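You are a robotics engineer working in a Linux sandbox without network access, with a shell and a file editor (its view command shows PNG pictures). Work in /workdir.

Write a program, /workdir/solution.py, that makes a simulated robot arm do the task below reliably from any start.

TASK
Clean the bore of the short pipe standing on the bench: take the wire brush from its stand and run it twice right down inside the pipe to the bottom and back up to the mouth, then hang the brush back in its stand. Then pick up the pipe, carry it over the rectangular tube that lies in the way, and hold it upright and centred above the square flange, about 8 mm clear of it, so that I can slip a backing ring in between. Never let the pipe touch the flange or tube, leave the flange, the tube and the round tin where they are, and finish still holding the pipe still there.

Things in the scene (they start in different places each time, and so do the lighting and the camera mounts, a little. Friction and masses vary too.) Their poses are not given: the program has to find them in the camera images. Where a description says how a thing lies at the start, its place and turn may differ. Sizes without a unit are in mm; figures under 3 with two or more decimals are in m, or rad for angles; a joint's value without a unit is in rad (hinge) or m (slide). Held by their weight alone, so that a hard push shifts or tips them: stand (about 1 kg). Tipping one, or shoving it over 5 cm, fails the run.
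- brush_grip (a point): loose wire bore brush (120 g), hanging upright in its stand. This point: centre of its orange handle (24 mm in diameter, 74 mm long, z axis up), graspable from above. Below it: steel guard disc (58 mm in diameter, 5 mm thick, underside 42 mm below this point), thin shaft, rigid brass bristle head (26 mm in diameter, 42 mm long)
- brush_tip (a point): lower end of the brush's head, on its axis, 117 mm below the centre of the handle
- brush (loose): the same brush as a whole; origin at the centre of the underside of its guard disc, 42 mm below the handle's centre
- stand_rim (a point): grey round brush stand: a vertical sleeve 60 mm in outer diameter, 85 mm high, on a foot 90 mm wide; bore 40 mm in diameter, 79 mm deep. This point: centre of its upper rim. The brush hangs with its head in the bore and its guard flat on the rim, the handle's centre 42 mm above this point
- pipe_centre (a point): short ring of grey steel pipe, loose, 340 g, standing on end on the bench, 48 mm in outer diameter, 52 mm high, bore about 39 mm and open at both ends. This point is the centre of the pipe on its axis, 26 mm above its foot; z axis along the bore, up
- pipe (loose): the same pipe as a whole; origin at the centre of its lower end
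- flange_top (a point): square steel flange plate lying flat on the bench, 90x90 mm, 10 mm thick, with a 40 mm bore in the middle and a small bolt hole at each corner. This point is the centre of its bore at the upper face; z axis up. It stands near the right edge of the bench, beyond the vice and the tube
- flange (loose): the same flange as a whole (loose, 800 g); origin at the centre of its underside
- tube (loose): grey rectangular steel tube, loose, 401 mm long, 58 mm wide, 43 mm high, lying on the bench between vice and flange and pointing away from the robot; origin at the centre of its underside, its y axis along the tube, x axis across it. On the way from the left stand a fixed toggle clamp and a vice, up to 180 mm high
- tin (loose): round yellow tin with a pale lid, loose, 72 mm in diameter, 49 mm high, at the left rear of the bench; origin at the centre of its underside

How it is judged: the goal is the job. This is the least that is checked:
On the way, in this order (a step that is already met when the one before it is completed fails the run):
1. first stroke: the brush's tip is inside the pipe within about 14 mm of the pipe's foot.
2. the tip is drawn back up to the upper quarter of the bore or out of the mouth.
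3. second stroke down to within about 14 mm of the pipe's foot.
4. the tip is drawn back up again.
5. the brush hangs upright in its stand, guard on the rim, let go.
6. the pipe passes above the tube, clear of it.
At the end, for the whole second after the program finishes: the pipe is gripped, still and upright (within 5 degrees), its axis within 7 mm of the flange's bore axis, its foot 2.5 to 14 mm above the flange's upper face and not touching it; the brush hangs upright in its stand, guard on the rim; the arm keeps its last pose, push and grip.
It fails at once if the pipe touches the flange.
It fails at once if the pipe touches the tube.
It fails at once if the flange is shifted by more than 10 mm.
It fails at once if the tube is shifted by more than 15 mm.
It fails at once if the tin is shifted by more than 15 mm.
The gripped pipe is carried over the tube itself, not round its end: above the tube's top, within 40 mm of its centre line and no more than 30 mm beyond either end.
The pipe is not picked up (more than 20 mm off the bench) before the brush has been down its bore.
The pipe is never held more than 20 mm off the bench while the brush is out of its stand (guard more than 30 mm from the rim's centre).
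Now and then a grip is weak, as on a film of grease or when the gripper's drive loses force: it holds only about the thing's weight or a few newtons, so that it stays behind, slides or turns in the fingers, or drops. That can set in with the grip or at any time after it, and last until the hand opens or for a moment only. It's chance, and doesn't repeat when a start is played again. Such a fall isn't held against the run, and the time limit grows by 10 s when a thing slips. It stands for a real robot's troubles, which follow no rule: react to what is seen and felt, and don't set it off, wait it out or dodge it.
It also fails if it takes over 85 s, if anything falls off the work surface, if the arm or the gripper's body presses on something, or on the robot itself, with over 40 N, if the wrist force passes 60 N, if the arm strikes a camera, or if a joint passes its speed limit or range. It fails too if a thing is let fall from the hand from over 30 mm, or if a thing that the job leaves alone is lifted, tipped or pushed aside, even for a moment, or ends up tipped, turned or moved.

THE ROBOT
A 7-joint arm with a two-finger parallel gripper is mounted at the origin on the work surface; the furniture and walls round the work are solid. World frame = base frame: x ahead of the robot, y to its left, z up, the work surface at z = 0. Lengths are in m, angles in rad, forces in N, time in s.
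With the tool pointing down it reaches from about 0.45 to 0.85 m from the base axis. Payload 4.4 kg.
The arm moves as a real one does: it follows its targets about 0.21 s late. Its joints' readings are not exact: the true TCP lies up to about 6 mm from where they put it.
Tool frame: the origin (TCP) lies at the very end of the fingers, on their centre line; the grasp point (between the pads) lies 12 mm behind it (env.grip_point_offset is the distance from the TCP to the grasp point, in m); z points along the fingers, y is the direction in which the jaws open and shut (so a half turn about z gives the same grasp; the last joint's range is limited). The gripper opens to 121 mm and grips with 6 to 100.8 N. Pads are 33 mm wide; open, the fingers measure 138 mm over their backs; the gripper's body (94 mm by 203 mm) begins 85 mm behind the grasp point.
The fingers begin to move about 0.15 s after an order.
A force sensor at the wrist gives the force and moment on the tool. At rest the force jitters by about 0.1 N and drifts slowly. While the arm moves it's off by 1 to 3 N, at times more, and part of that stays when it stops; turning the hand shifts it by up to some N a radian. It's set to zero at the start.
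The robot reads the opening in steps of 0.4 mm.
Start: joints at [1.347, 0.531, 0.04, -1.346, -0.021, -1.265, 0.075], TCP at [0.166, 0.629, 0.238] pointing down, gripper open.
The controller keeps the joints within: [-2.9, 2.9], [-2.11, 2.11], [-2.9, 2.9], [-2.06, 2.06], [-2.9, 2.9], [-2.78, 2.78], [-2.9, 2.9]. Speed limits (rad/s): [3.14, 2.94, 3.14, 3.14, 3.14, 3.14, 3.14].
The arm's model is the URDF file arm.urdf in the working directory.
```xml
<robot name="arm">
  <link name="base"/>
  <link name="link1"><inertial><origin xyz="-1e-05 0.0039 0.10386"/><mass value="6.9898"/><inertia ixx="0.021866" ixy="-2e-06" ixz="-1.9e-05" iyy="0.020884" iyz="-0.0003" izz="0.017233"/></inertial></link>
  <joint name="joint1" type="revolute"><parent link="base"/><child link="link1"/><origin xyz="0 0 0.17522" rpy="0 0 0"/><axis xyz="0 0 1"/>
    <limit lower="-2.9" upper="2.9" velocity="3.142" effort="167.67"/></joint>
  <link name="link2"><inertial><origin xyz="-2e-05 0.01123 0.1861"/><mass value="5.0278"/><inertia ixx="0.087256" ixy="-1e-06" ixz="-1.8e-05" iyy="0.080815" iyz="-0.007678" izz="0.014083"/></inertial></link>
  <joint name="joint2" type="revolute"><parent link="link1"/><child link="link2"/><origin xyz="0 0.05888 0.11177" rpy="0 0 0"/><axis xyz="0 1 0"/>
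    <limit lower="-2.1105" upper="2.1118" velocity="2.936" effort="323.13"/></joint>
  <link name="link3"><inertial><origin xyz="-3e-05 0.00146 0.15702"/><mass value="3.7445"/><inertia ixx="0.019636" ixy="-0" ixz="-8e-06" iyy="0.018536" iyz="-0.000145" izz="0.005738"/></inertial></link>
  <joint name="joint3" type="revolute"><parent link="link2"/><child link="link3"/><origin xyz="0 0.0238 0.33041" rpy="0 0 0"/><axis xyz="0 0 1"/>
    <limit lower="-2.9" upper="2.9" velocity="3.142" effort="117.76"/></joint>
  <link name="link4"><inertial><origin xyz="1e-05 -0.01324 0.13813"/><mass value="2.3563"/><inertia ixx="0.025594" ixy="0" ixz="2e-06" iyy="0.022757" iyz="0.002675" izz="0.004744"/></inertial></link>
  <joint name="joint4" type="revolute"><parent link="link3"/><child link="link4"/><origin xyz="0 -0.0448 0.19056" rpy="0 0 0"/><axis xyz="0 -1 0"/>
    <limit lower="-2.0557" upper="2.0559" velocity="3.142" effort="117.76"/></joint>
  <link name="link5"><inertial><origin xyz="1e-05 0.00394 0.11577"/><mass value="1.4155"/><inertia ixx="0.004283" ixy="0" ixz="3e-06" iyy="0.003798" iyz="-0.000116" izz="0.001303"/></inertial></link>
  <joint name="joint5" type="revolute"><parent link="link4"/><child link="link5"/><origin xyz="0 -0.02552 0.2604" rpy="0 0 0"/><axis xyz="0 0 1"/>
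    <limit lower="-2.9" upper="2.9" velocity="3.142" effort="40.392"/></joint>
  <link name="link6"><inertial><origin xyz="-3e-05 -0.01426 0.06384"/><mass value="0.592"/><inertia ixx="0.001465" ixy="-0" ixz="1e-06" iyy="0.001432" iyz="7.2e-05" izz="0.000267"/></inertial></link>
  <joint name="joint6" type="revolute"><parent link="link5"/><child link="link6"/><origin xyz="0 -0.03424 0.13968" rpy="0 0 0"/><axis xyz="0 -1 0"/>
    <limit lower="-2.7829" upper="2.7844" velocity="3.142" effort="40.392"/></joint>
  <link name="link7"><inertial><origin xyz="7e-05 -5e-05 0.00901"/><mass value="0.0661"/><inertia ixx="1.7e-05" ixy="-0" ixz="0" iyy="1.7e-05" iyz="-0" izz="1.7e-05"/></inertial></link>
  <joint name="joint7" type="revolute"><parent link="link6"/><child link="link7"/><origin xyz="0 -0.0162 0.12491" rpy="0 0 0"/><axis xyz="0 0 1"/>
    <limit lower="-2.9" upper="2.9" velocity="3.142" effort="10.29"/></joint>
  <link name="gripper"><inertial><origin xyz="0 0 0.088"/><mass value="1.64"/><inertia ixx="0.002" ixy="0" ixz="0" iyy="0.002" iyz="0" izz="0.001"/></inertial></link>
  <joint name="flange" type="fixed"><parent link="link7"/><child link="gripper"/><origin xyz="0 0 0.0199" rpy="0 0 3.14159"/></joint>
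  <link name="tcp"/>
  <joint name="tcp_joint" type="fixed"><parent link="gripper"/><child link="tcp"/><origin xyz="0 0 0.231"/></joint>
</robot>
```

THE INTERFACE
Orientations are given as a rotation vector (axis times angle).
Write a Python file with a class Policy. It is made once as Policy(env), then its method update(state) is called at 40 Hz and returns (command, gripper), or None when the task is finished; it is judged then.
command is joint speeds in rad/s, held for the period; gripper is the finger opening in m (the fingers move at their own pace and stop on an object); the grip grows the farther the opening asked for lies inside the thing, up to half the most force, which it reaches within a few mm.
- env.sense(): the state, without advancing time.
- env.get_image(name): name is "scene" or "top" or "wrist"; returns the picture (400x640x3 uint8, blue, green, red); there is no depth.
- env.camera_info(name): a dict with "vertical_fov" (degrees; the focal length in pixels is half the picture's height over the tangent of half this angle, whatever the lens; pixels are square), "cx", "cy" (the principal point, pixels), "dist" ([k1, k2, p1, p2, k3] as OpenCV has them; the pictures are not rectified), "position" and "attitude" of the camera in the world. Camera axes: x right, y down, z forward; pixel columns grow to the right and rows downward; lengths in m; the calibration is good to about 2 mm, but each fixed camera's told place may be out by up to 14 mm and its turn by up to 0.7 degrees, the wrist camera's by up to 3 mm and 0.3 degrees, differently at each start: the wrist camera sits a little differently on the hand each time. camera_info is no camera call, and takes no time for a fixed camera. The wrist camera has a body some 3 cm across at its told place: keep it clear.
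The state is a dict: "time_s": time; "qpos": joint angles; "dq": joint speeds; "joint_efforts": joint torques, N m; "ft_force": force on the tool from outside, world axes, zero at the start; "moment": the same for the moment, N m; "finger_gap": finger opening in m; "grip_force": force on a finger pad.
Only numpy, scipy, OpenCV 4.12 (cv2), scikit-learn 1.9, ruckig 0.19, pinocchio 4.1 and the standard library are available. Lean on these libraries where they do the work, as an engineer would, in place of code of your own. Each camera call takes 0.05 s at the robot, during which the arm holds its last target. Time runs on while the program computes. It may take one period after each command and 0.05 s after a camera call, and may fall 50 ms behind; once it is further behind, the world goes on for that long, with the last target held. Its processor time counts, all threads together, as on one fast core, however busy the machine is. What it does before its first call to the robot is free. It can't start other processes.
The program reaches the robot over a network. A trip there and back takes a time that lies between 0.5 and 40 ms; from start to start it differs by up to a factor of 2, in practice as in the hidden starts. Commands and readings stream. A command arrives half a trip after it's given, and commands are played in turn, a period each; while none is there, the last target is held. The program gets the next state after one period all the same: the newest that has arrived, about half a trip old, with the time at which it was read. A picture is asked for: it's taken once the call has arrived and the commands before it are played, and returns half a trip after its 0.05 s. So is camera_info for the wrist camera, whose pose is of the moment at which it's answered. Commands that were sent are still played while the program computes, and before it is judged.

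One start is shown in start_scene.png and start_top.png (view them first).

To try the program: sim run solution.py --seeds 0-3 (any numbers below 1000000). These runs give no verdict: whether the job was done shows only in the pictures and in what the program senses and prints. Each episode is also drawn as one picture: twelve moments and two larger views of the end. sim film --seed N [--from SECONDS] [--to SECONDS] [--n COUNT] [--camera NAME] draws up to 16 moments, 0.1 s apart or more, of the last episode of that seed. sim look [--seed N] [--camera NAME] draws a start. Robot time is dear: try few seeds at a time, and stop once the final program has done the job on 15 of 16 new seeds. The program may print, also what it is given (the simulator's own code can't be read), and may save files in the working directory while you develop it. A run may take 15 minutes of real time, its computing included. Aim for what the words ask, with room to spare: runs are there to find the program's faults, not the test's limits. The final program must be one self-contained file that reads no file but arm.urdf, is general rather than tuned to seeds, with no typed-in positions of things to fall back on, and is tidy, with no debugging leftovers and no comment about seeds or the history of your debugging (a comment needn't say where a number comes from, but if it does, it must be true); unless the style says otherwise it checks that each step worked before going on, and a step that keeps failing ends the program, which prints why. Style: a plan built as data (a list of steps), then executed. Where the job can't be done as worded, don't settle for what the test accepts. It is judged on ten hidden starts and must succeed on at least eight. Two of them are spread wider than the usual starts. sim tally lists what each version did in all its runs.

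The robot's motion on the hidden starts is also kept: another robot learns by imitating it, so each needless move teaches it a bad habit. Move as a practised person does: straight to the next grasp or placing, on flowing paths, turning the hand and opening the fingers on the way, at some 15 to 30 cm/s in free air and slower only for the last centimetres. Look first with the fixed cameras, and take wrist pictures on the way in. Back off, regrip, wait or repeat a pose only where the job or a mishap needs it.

View /workdir/start_scene.png

View /workdir/start_top.png

```bash
cd /workdir; ls -la; sim --help; sim run --help; sim look --help; sim film --help; nproc; python3 -V
```

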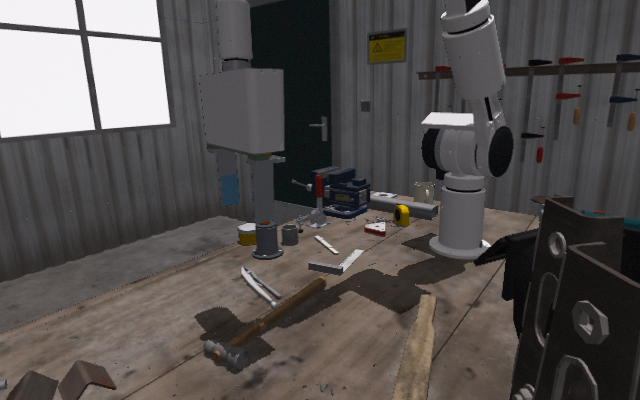

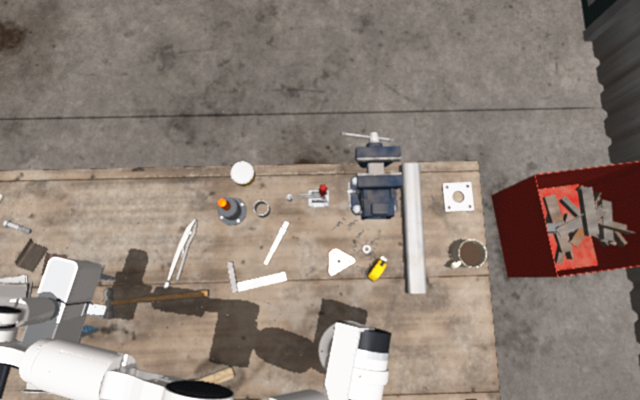

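```text
total 744
drwxr-xr-x  3 agent agent   4096 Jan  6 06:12 .
drwxr-xr-x 23 root  root    4096 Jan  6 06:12 ..
-rw-r--r--  1 agent agent   3484 Jan  1  1970 arm.urdf
drwxr-xr-x  2 agent agent   4096 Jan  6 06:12 pics
-rw-r--r--  1 agent agent 375558 Jan  1  1970 start_scene.png
-rw-r--r--  1 agent agent 365458 Jan  1  1970 start_top.png
usage: sim [-h] {run,look,film,tally} ...

positional arguments:
  {run,look,film,tally}

options:
  -h, --help            show this help message and exit
usage: sim run [-h] [--seeds SEEDS] [--film] program

positional arguments:
  program

options:
  -h, --help     show this help message and exit
  --seeds SEEDS
  --film
usage: sim look [-h] [--seed SEED] [--camera CAMERA]

options:
  -h, --help       show this help message and exit
  --seed SEED
  --camera CAMERA
usage: sim film [-h] [--seed SEED] [--from START] [--to STOP] [--n N]
                [--camera CAMERA]

options:
  -h, --help       show this help message and exit
  --seed SEED
  --from START
  --to STOP
  --n N
  --camera CAMERA
4
Python 3.13.15
```

```bash
cd /workdir; for s in 0 1 2 3; do sim look --seed $s --camera top; done; sim look --seed 0 --camera wrist; sim look --seed 0; ls -la pics; sim tally
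```

```text
picture: /workdir/pics/look_1.png
picture: /workdir/pics/look_2.png
picture: /workdir/pics/look_3.png
picture: /workdir/pics/look_4.png
picture: /workdir/pics/look_5.png
picture: /workdir/pics/look_6.png
total 2160
drwxr-xr-x 2 agent agent   4096 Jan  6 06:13 .
drwxr-xr-x 3 agent agent   4096 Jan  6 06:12 ..
-rw-r--r-- 1 agent agent 362885 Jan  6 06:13 look_1.png
-rw-r--r-- 1 agent agent 366499 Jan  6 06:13 look_2.png
-rw-r--r-- 1 agent agent 368859 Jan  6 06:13 look_3.png
-rw-r--r-- 1 agent agent 367764 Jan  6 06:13 look_4.png
-rw-r--r-- 1 agent agent 356987 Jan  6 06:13 look_5.png
-rw-r--r-- 1 agent agent 365761 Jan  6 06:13 look_6.png
no runs yet
```

```bash
cd /workdir; python3 -c "
import cv2,numpy as np
ims=[cv2.imread(f'pics/look_{i}.png') for i in range(1,7)]
print([i.shape for i in ims])
cv2.imwrite('/tmp/a.png',np.vstack([np.hstack(ims[0:2]),np.hstack(ims[2:4]),np.hstack(ims[4:6])]))
im=cv2.imread('start_top.png')[120:320,180:520]
cv2.imwrite('/tmp/b.png',cv2.resize(im,None,fx=4,fy=4,interpolation=cv2.INTER_CUBIC))
"
```

View /tmp/a.png

View /tmp/b.png

```text
[(400, 640, 3), (400, 640, 3), (400, 640, 3), (400, 640, 3), (400, 640, 3), (400, 640, 3)]
```

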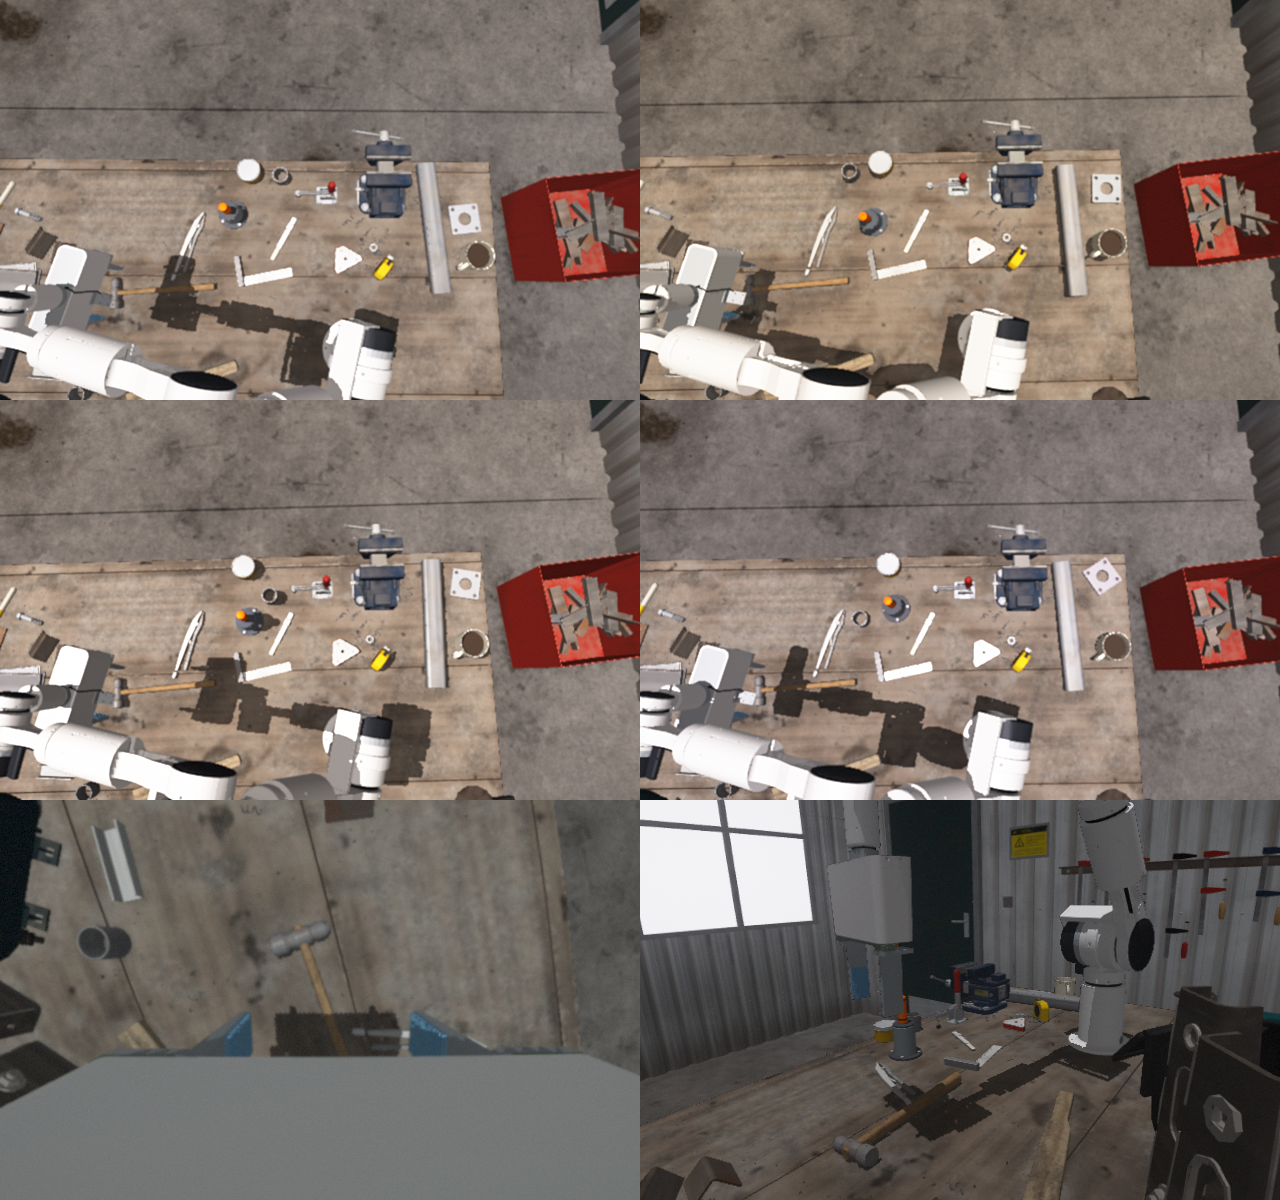

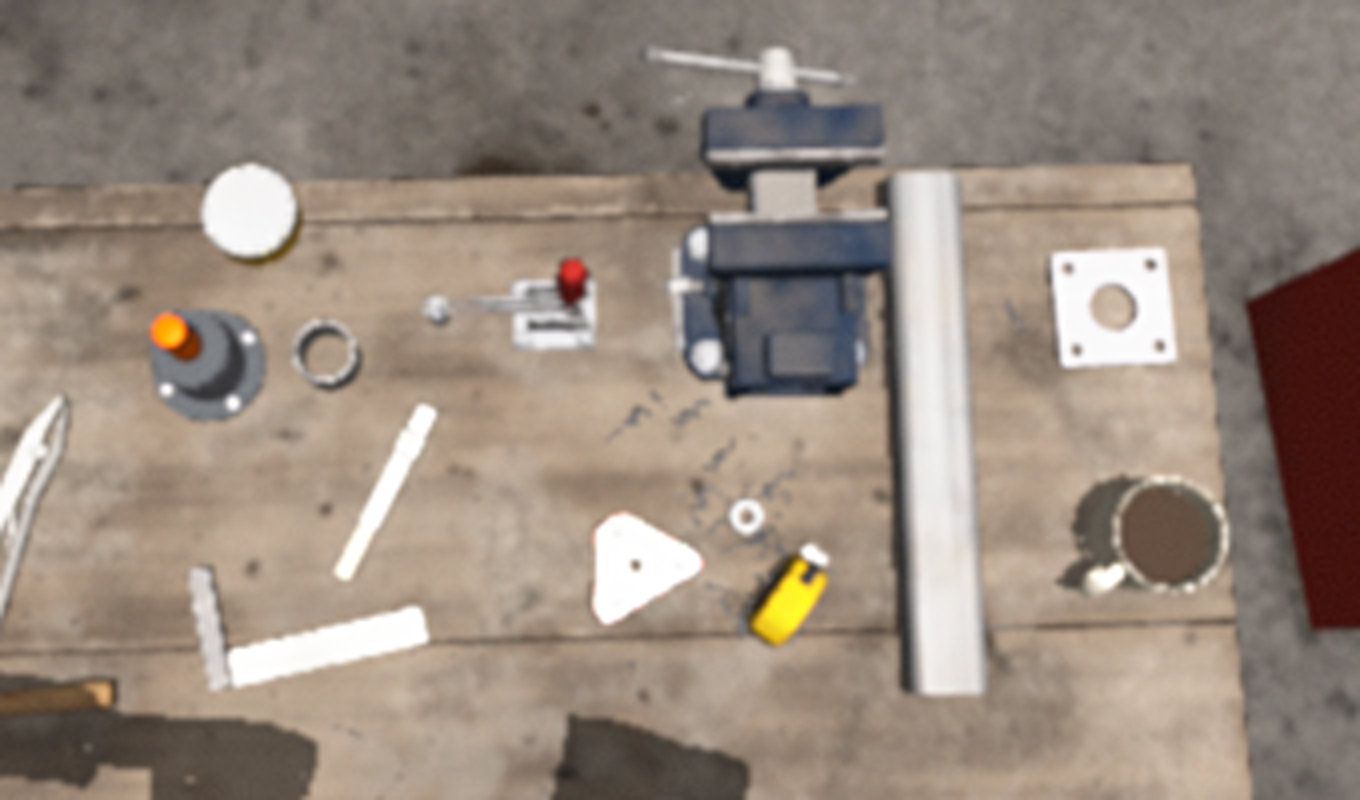

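```bash
cd /workdir; mkdir -p dev; cat > dev/probe0.py <<'E'
import numpy as np, cv2, pickle, time
class Policy:
    def __init__(s, env):
        s.env=env; s.n=0
        print([a for a in dir(env) if not a.startswith('_')], env.grip_point_offset)
        d={'state':env.sense()}
        print(d['state'])
        for c in ('scene','top','wrist'):
            d[c]=(env.get_image(c),env.camera_info(c)); print(c,d[c][1], env.sense()['time_s'])
        pickle.dump(d,open('/workdir/dev/p0_%d.pkl'%int(time.time()*10),'wb'))
    def update(s,st):
        s.n+=1
        print(st['time_s'],st['qpos'],st['ft_force'])
        if s.n>3: return None
        return np.zeros(7),0.121
E
sim run dev/probe0.py --seeds 0; ls dev pics
```

```text
seed 0: ran (1.55 s)
  peaks (forces smoothed over 0.04 s; joint_speed as a share of its limit): {'wrist_N': 0.03, 'joint_speed': 0.0}
  printed:
    ['MotionError', 'camera_info', 'get_image', 'grip_point_offset', 'sense'] 0.0115
    {'time_s': 0.0, 'qpos': array([ 1.34729806,  0.53188333,  0.04036972, -1.34582835, -0.02126934,
           -1.26501585,  0.07540347]), 'dq': array([-6.72963781e-04,  4.42631663e-05, -2.88660372e-04,  7.87973897e-05,
            3.92335158e-04,  1.60183085e-03,  9.97740952e-05]), 'joint_efforts': array([-1.95989288e-02, -4.63802699e+01, -2.15139086e+00,  1.82470154e+01,
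           -1.05803866e+00,  2.58327789e-02,  1.92652304e-02]), 'ft_force': array([0., 0., 0.]), 'moment': array([-0.0019098 , -0.00123533, -0.00287264]), 'grip_force': 0.0, 'finger_gap': 0.12100399999999999}
    scene {'vertical_fov': 55.18537054862041, 'cx': 327.8213539522626, 'cy': 194.5746145393795, 'dist': array([-0.0342033,  0.       ,  0.       ,  0.       ,  0.       ]), 'position': array([-0.3375195 ,  1.01124367,  0.42757399]), 'attitude': array([-0.69391563,  2.11063321, -1.58696151])} 0.0583
    top {'vertical_fov': 48.4734273997978, 'cx': 319.0843446392596, 'cy': 197.87409343200486, 'dist': array([0.0052316, 0.       , 0.       , 0.       , 0.       ]), 'position': array([0.22019502, 0.10057359, 1.39778567]), 'attitude': array([-2.1292009 ,  2.13548524, -0.18594012])} 0.1083
    wrist {'vertical_fov': 70.01872656645517, 'cx': 316.5246236144379, 'cy': 199.892540036145, 'dist': array([-0.04296629,  0.        ,  0.        ,  0.        ,  0.        ]), 'position': array([0.17147481, 0.69660796, 0.44913749]), 'attitude': array([ 2.9127366 , -0.3788965 , -0.03922107])} 0.1667
    0.1667 [ 1.34730107  0.53188702  0.0403636  -1.34581381 -0.02126962 -1.26501151
      0.07540046] [0.12999932 0.03026304 0.05252995]
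    0.1917 [ 1.34729985  0.53188433  0.04036787 -1.34580722 -0.02127046 -1.26500901
      0.07539952] [0.08783955 0.03649387 0.00414521]
    0.2167 [ 1.34729817  0.53188572  0.04036739 -1.34581184 -0.02127124 -1.26500919
      0.07539954] [-0.0442262   0.06010216  0.03274304]
    0.2417 [ 1.3473003   0.53188113  0.04036743 -1.34580751 -0.02127066 -1.2650128
      0.0753983 ] [ 0.00222926 -0.02095855 -0.01161917]
seed 0 drawn, picture: /workdir/pics/film_1_0.png
1 run
dev:
p0_17992160620.pkl
probe0.py

pics:
film_1_0.png
look_1.png
look_2.png
look_3.png
look_4.png
look_5.png
look_6.png
```

```bash
cd /workdir; cat > dev/k.py <<'E'
import numpy as np, pinocchio as pin, cv2, pickle,glob
from scipy.spatial.transform import Rotation as Rot
np.set_printoptions(precision=4,suppress=True,linewidth=160)
m=pin.buildModelFromUrdf('/workdir/arm.urdf'); d=m.createData(); f=m.getFrameId('tcp')
def fk(q):
    pin.framesForwardKinematics(m,d,np.array(q)); return d.oMf[f].copy()
def ray(c,uv):
    F=200/np.tan(np.radians(c['vertical_fov'])/2)
    K=np.array([[F,0,c['cx']],[0,F,c['cy']],[0,0,1]])
    n=cv2.undistortPoints(np.array([[uv]],float),K,c['dist'])[0,0]
    return Rot.from_rotvec(c['attitude']).apply([*n,1])
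def hit(c,uv,z):
    r=ray(c,uv); return c['position']+r*(z-c['position'][2])/r[2]
E
cd dev; python3 -c "
from k import *
D=pickle.load(open(glob.glob('p0*')[0],'rb'))
T=fk(D['state']['qpos']);print(T)
c=D['wrist'][1]; C=pin.SE3(Rot.from_rotvec(c['attitude']).as_matrix(),c['position']); print(T.inverse()*C)
c=D['top'][1]
for n,uv,z in [('brush',(223,207),.164),('pipe',(280,174),.052),('tin',(248,170),.049),('clamp',(331,186),.15),('vice',(387,180),.15),('vice',(410,180),.15),('vice',(365,150),.15),('tubeA',(427,164),.043),('tubeB',(441,292),.043),('flange',(464,218),.01),('mug',(479,255),.09),('corner',(488,163),0),('pliers',(200,215),0.),('tape',(383,266),.07)]: print(n,hit(c,uv,z))
"
```

View /workdir/pics/film_1_0.png

```text
  R =
    0.254841     0.966983 -0.000317629
    0.966983    -0.254841 -0.000665824
-0.000724786 -0.000137463           -1
  p = 0.165601 0.628506  0.23802

  R =
  -0.0010362    -0.979048    -0.203628
    0.999999  -0.00102894 -0.000141543
-7.09445e-05    -0.203628     0.979048
  p =  0.0671972 -0.0117047  -0.211165

brush [0.4094 0.3677 0.164 ]
pipe [0.5296 0.2187 0.052 ]
tin [0.5433 0.3188 0.049 ]
clamp [0.4715 0.0636 0.15  ]
vice [ 0.4886 -0.0973  0.15  ]
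vice [ 0.4884 -0.1633  0.15  ]
vice [ 0.5779 -0.036   0.15  ]
tubeA [ 0.5626 -0.2412  0.043 ]
tubeB [ 0.1695 -0.2654  0.043 ]
flange [ 0.3959 -0.3581  0.01  ]
mug [ 0.2768 -0.369   0.09  ]
corner [ 0.5762 -0.4496  0.    ]
pliers [0.4091 0.4752 0.    ]
tape [ 0.2461 -0.0905  0.07  ]
```

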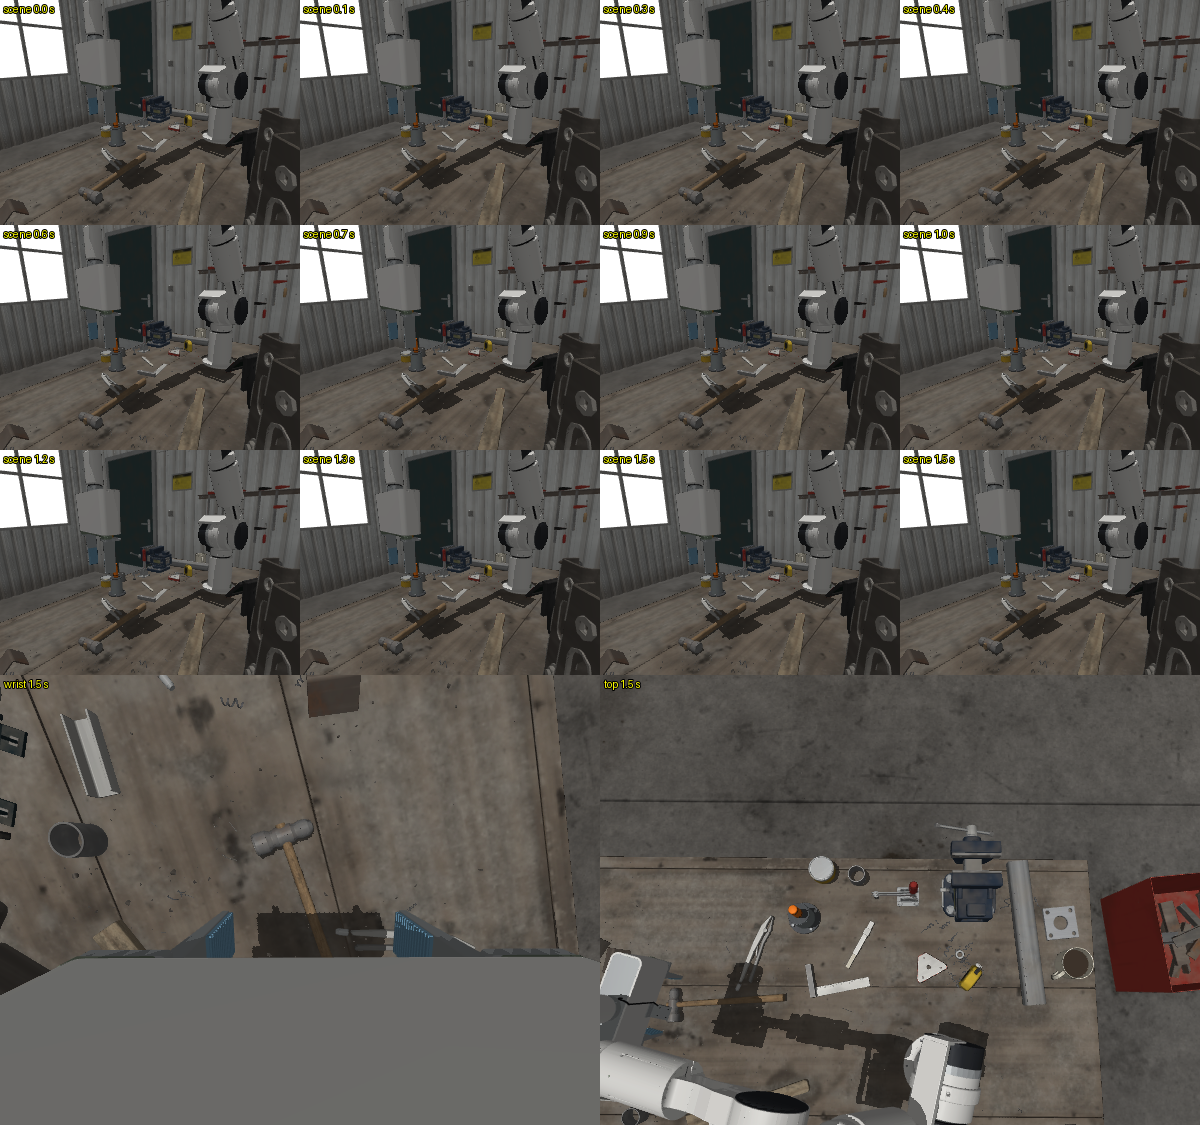

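```bash
cd /workdir; mkdir -p dev/top; for s in $(seq 0 47); do p=$(sim look --seed $s --camera top | awk '{print $2}'); mv $p dev/top/$s.png; done; python3 -c "
import cv2,numpy as np
for k in range(2):
  ims=[cv2.resize(cv2.imread(f'dev/top/{i}.png')[130:310,170:520],None,fx=1.3,fy=1.3,interpolation=cv2.INTER_CUBIC) for i in range(24*k,24*k+24)]
  cv2.imwrite(f'/tmp/a{k}.png',np.vstack([np.hstack(ims[i:i+4]) for i in range(0,24,4)]))
"; sim tally
```

View /tmp/a0.png

View /tmp/a1.png

```text
version 1, dev/probe0.py: 1 runs, on seeds 0; peak wrist force 0 N, highest fall 0 mm, largest shift of a thing to be left alone 0 mm
The program as it stands hasn't run.
```

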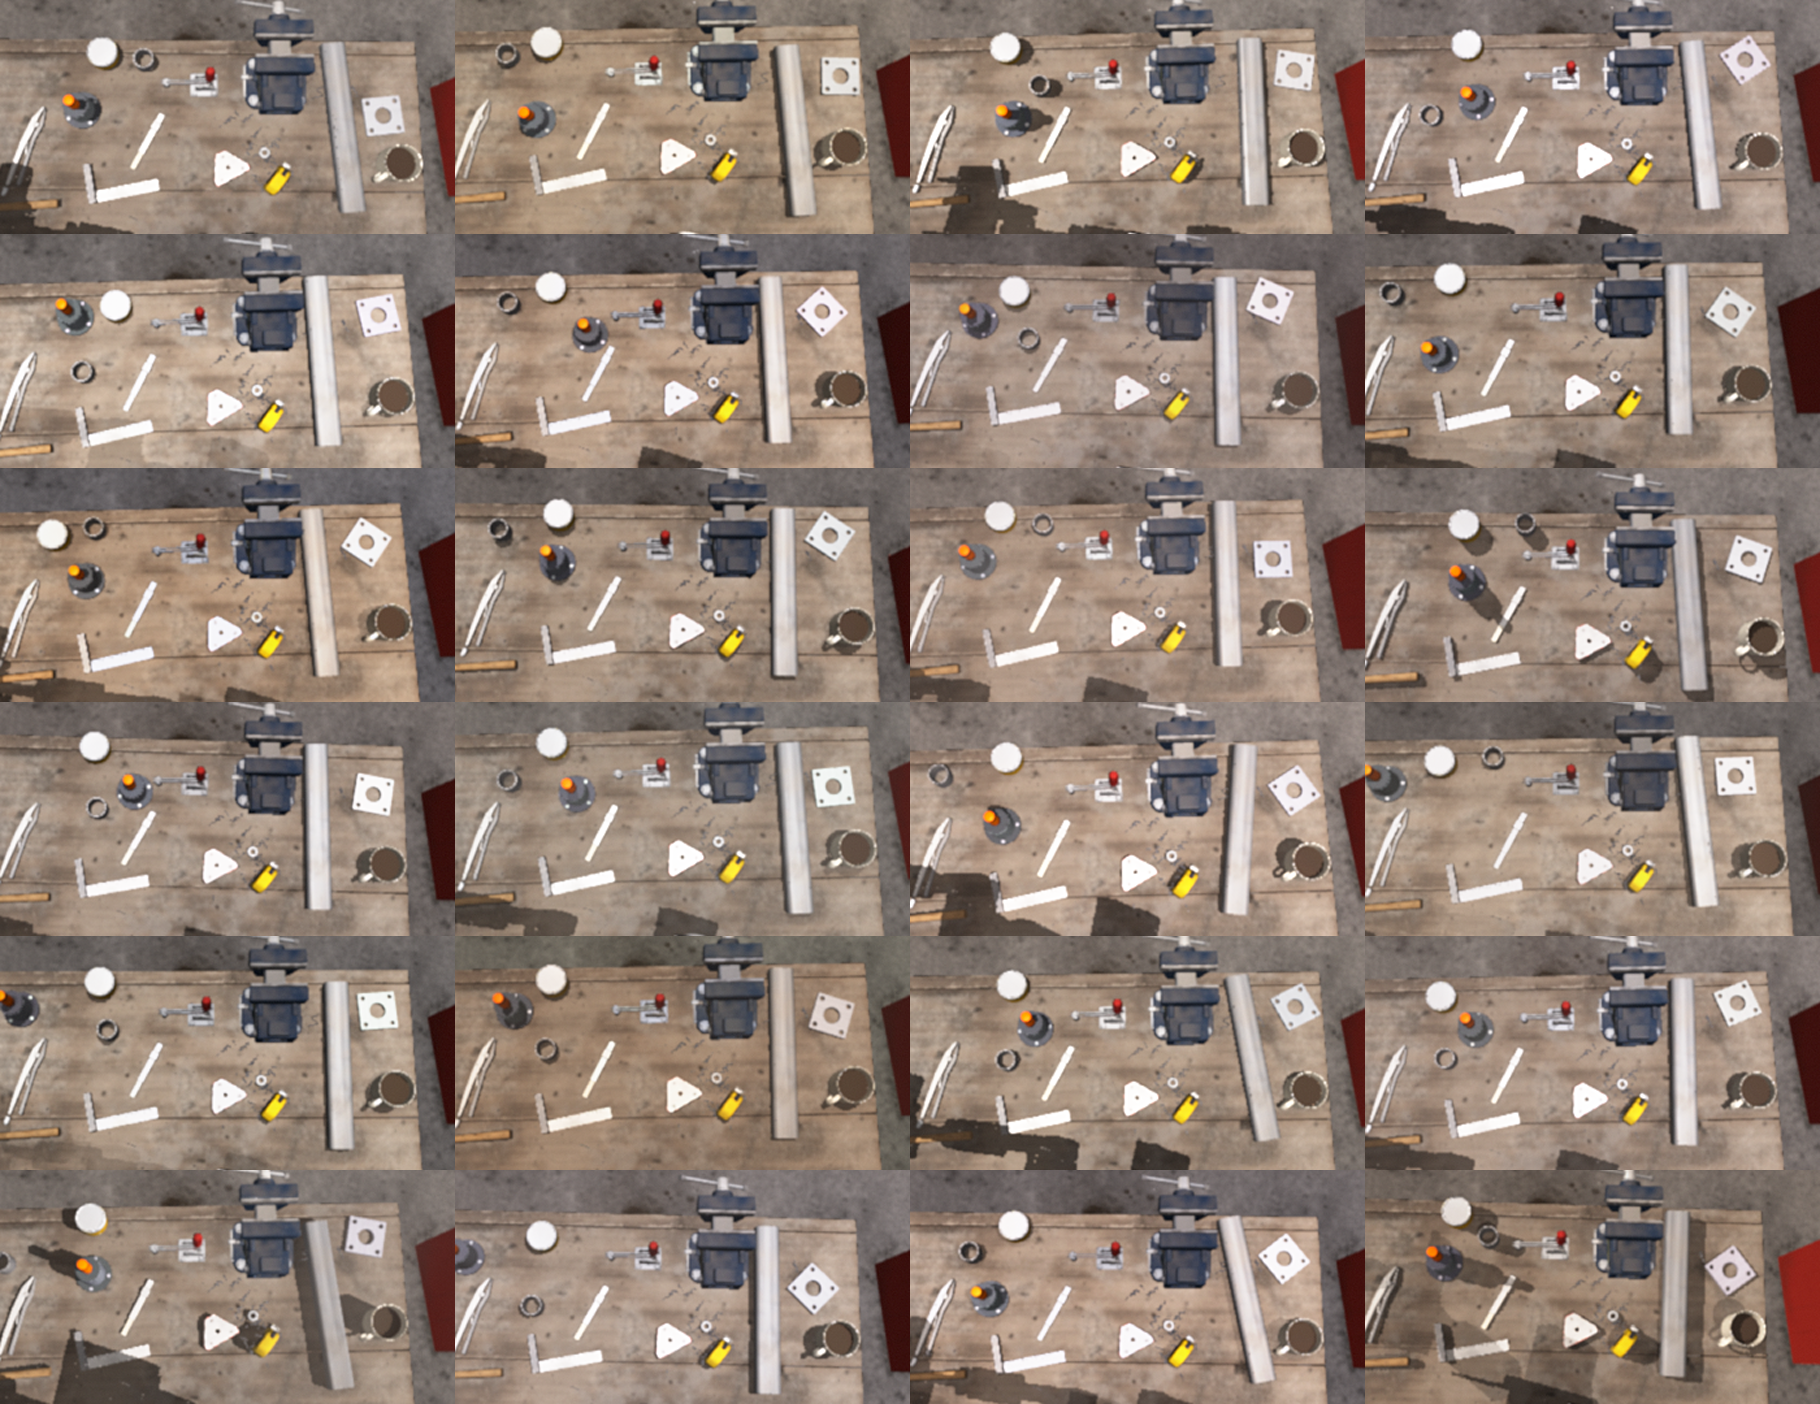

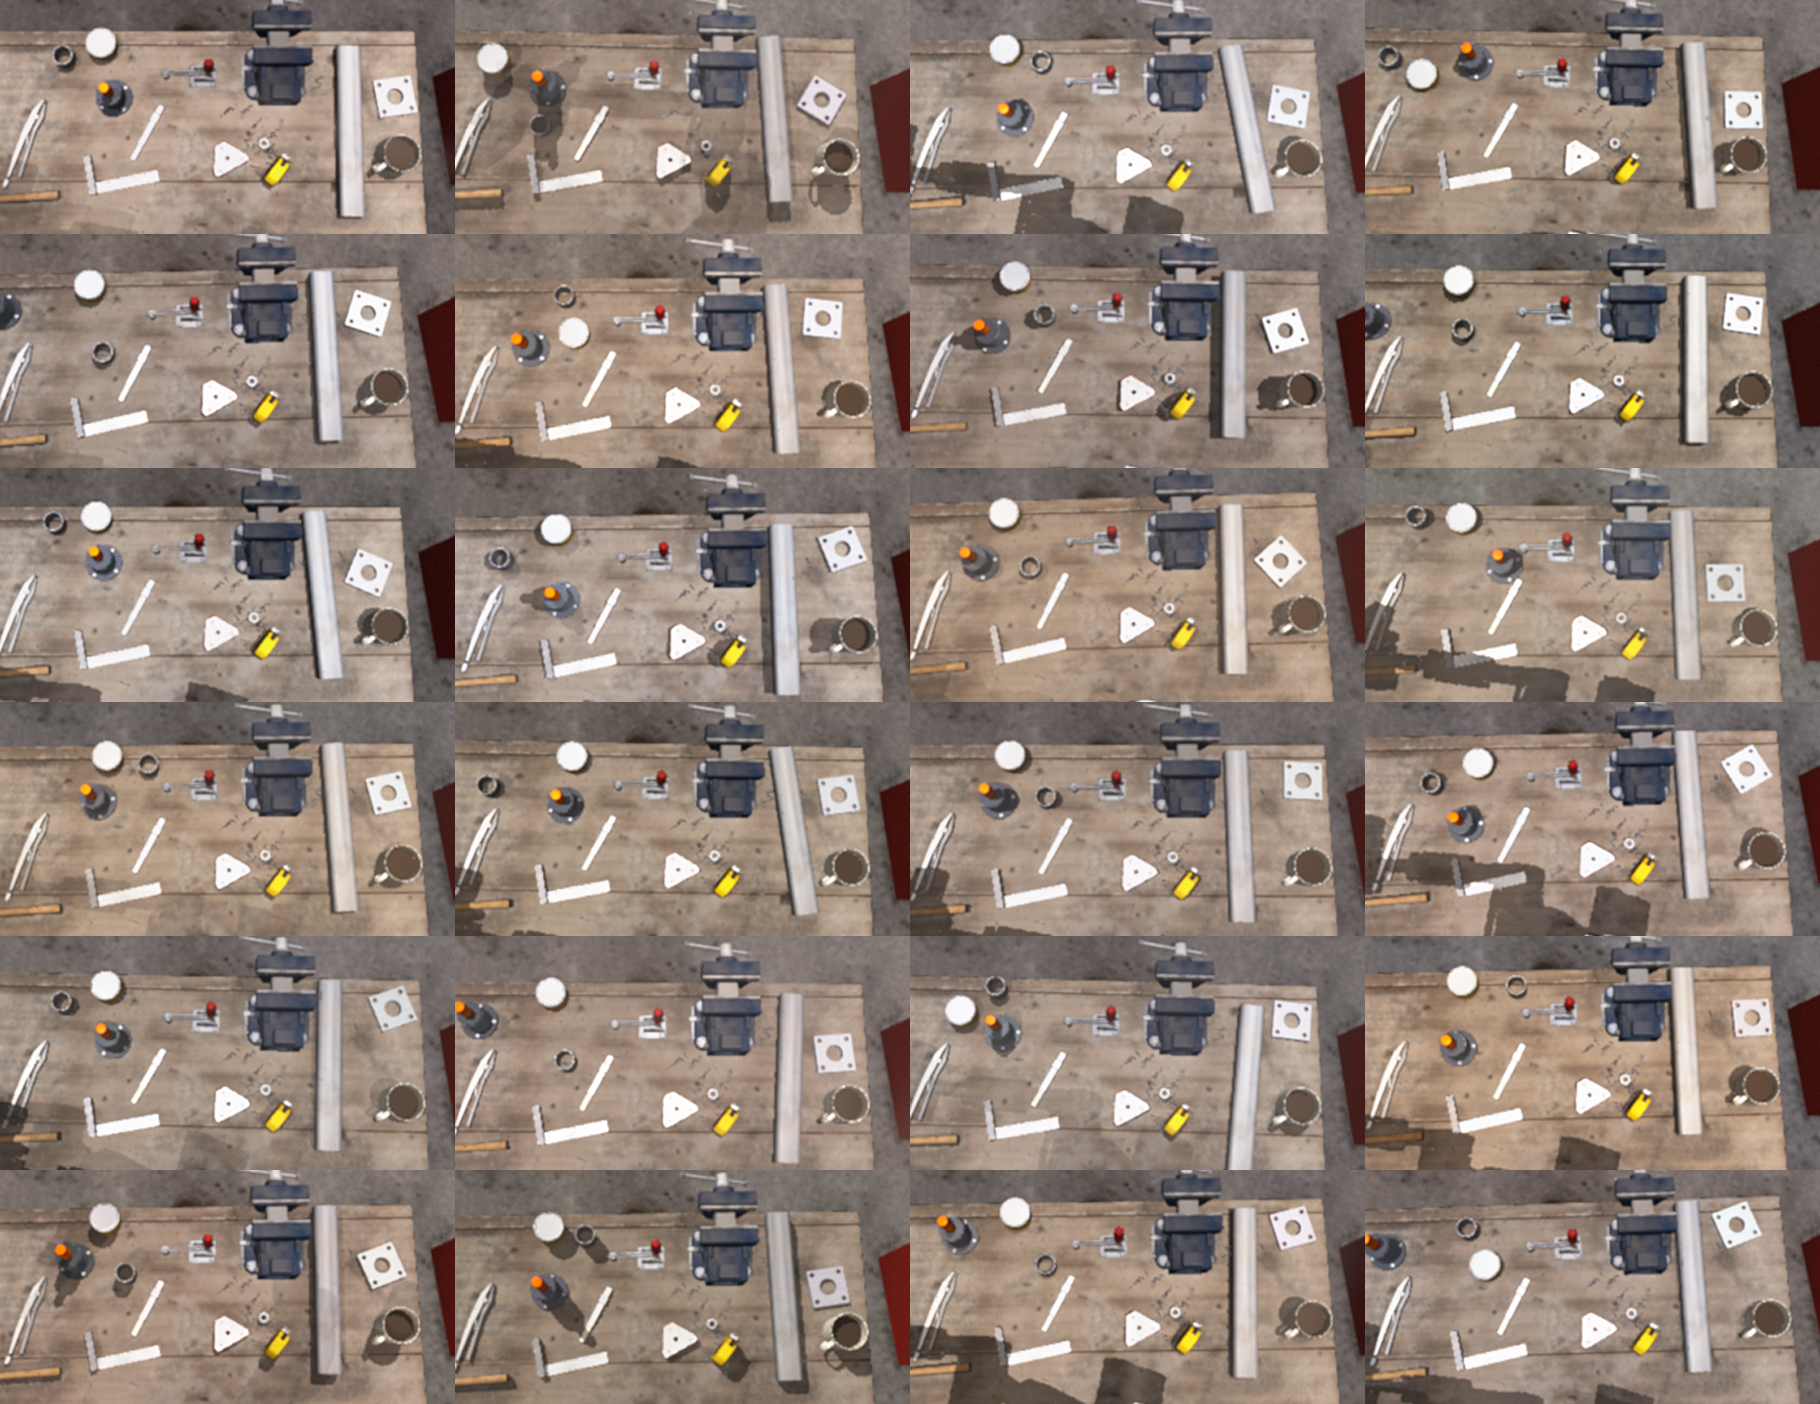

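```bash
cd /workdir/dev; cat > t1.py <<'E'
from k import *
import time
D=pickle.load(open(glob.glob('p0*')[0],'rb')); c=D['top'][1]
F=200/np.tan(np.radians(c['vertical_fov'])/2); R=Rot.from_rotvec(c['attitude']).as_matrix()
def proj(P):
    p=(P-c['position'])@R; n=p[...,:2]/p[...,2:]; r=(n**2).sum(-1,keepdims=True)
    return n*(1+c['dist'][0]*r)*F+[c['cx'],c['cy']]
def ortho(im,z,s=0.002):
    xs=np.arange(0.75,0.1,-s); ys=np.arange(0.75,-0.6,-s)
    X,Y=np.meshgrid(xs,ys,indexing='ij'); uv=proj(np.stack([X,Y,X*0+z],-1)).astype(np.float32)
    return cv2.remap(im,uv,None,cv2.INTER_CUBIC,borderMode=cv2.BORDER_REPLICATE)
def ringscore(o,r,n=24):
    f=np.log(o.astype(np.float32)+10)
    return f
crops=[]
for i in range(48):
    im=cv2.imread(f'top/{i}.png'); o=ortho(im,0.052).astype(np.float32)
    g=np.log(o.mean(2)+10)
    ch=(o[...,2]-o[...,0])/(o.sum(2)+30)
    # ridge score
    H,W=g.shape; P=25; gp=cv2.copyMakeBorder(g,P,P,P,P,cv2.BORDER_REPLICATE); cp=cv2.copyMakeBorder(ch,P,P,P,P,cv2.BORDER_REPLICATE)
    def sh(a,r,t):
        dx,dy=int(round(r*np.cos(t))),int(round(r*np.sin(t))); return a[P+dy:P+dy+H,P+dx:P+dx+W]
    s=np.zeros_like(g);s2=np.zeros_like(g)
    for t in np.arange(24)*np.pi/12:
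        s+=np.clip(np.minimum(sh(cp,19,t),.12)-sh(cp,11,t),-.04,.04)/.04/24
        s2+=np.clip(sh(gp,19,t)-np.minimum(sh(gp,8.5,t),sh(gp,13,t)),-.3,.3)/.3/24
    S=s+s2; S[:,400:]=-1
    out=[]
    for k in range(2):
        y,x=np.unravel_index(S.argmax(),S.shape); out.append((round(float(S[y,x]),2),round(float(s[y,x]),2),round(float(s2[y,x]),2),int(x),int(y))); cv2.circle(S,(int(x),int(y)),15,-1,-1)
    print(i,out)
    x,y=out[0][3:]
    crops.append(cv2.resize(cv2.getRectSubPix(o.astype(np.uint8),(60,60),(x,y)),None,fx=3,fy=3,interpolation=cv2.INTER_CUBIC))
cv2.imwrite('/tmp/a.png',np.vstack([np.hstack(crops[i:i+8]) for i in range(0,48,8)]))
E
python3 t1.py
```

View /tmp/a.png

```text
0 [(1.99, 1.0, 0.99, 267, 112), (1.64, 0.89, 0.75, 397, 138)]
1 [(2.0, 1.0, 1.0, 157, 107), (1.56, 0.77, 0.79, 385, 125)]
2 [(1.9, 1.0, 0.9, 250, 144), (1.66, 0.85, 0.8, 389, 129)]
3 [(1.93, 0.99, 0.94, 175, 179), (1.66, 0.84, 0.82, 393, 130)]
4 [(1.94, 0.98, 0.96, 195, 205), (1.68, 0.83, 0.85, 385, 144)]
5 [(1.91, 0.99, 0.92, 158, 123), (1.63, 0.81, 0.81, 388, 137)]
6 [(1.94, 0.97, 0.98, 236, 166), (1.53, 0.78, 0.75, 387, 129)]
7 [(1.91, 0.98, 0.93, 126, 111), (1.59, 0.85, 0.73, 379, 126)]
8 [(1.99, 1.0, 0.99, 206, 112), (1.63, 0.8, 0.83, 385, 137)]
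9 [(1.9, 0.92, 0.98, 147, 115), (1.54, 0.84, 0.7, 397, 135)]
10 [(1.94, 1.0, 0.94, 253, 109), (1.52, 0.71, 0.81, 378, 132)]
11 [(1.92, 0.96, 0.97, 286, 109), (1.65, 0.87, 0.77, 392, 146)]
12 [(1.91, 0.99, 0.92, 211, 168), (1.61, 0.88, 0.72, 385, 136)]
13 [(1.87, 0.99, 0.88, 159, 135), (1.52, 0.79, 0.73, 394, 124)]
14 [(1.89, 1.0, 0.89, 131, 128), (1.53, 0.75, 0.78, 390, 141)]
15 [(1.97, 1.0, 0.98, 247, 106), (1.53, 0.71, 0.81, 393, 134)]
16 [(2.0, 1.0, 1.0, 223, 154), (1.61, 0.85, 0.76, 392, 132)]
17 [(1.96, 1.0, 0.96, 205, 177), (1.38, 0.59, 0.79, 391, 127)]
18 [(2.0, 1.0, 1.0, 211, 190), (1.51, 0.79, 0.73, 394, 134)]
19 [(1.84, 0.99, 0.85, 191, 187), (1.55, 0.8, 0.75, 386, 136)]
20 [(1.64, 0.78, 0.86, 382, 134), (1.42, 0.89, 0.53, 102, 153)]
21 [(1.99, 1.0, 0.99, 188, 203), (1.51, 0.77, 0.74, 382, 144)]
22 [(2.0, 1.0, 1.0, 168, 139), (1.77, 0.92, 0.85, 391, 144)]
23 [(1.91, 0.98, 0.93, 241, 119), (1.45, 0.87, 0.58, 380, 131)]
24 [(1.98, 0.99, 0.99, 170, 108), (1.67, 0.84, 0.84, 395, 129)]
25 [(1.79, 0.95, 0.83, 197, 191), (1.54, 0.81, 0.73, 383, 133)]
26 [(1.98, 1.0, 0.98, 250, 114), (1.58, 0.84, 0.73, 386, 138)]
27 [(1.98, 0.98, 0.99, 123, 109), (1.6, 0.9, 0.7, 381, 128)]
28 [(2.0, 1.0, 1.0, 219, 184), (1.57, 0.79, 0.78, 379, 134)]
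29 [(1.94, 1.0, 0.94, 224, 114), (1.57, 0.78, 0.79, 391, 145)]
30 [(1.79, 0.96, 0.83, 254, 139), (1.54, 0.79, 0.75, 392, 131)]
31 [(2.0, 1.0, 1.0, 213, 156), (1.49, 0.79, 0.7, 385, 133)]
32 [(1.93, 0.97, 0.96, 158, 106), (1.69, 0.85, 0.84, 383, 137)]
33 [(1.99, 1.0, 0.99, 151, 150), (1.63, 0.86, 0.77, 396, 145)]
34 [(1.98, 0.98, 1.0, 239, 160), (1.45, 0.64, 0.81, 388, 126)]
35 [(1.8, 0.84, 0.96, 158, 101), (1.41, 0.67, 0.73, 387, 137)]
36 [(1.98, 1.0, 0.98, 271, 115), (1.53, 0.74, 0.8, 396, 141)]
37 [(1.93, 0.93, 0.99, 134, 141), (1.59, 0.88, 0.71, 392, 141)]
38 [(1.98, 1.0, 0.98, 258, 156), (1.47, 0.76, 0.71, 394, 142)]
39 [(2.0, 1.0, 1.0, 175, 138), (1.64, 0.84, 0.79, 395, 128)]
40 [(1.85, 0.97, 0.88, 170, 121), (1.55, 0.84, 0.71, 399, 140)]
41 [(1.9, 1.0, 0.9, 227, 190), (1.55, 0.79, 0.76, 389, 147)]
42 [(1.79, 0.87, 0.92, 197, 103), (1.4, 0.73, 0.67, 386, 146)]
43 [(1.93, 1.0, 0.93, 275, 101), (1.63, 0.85, 0.77, 390, 129)]
44 [(1.94, 0.95, 0.98, 244, 163), (1.64, 0.88, 0.76, 394, 133)]
45 [(1.91, 1.0, 0.91, 250, 120), (1.55, 0.8, 0.76, 387, 142)]
46 [(1.88, 1.0, 0.88, 257, 155), (1.66, 0.8, 0.86, 396, 128)]
47 [(1.94, 1.0, 0.94, 216, 110), (1.57, 0.82, 0.75, 396, 128)]
```

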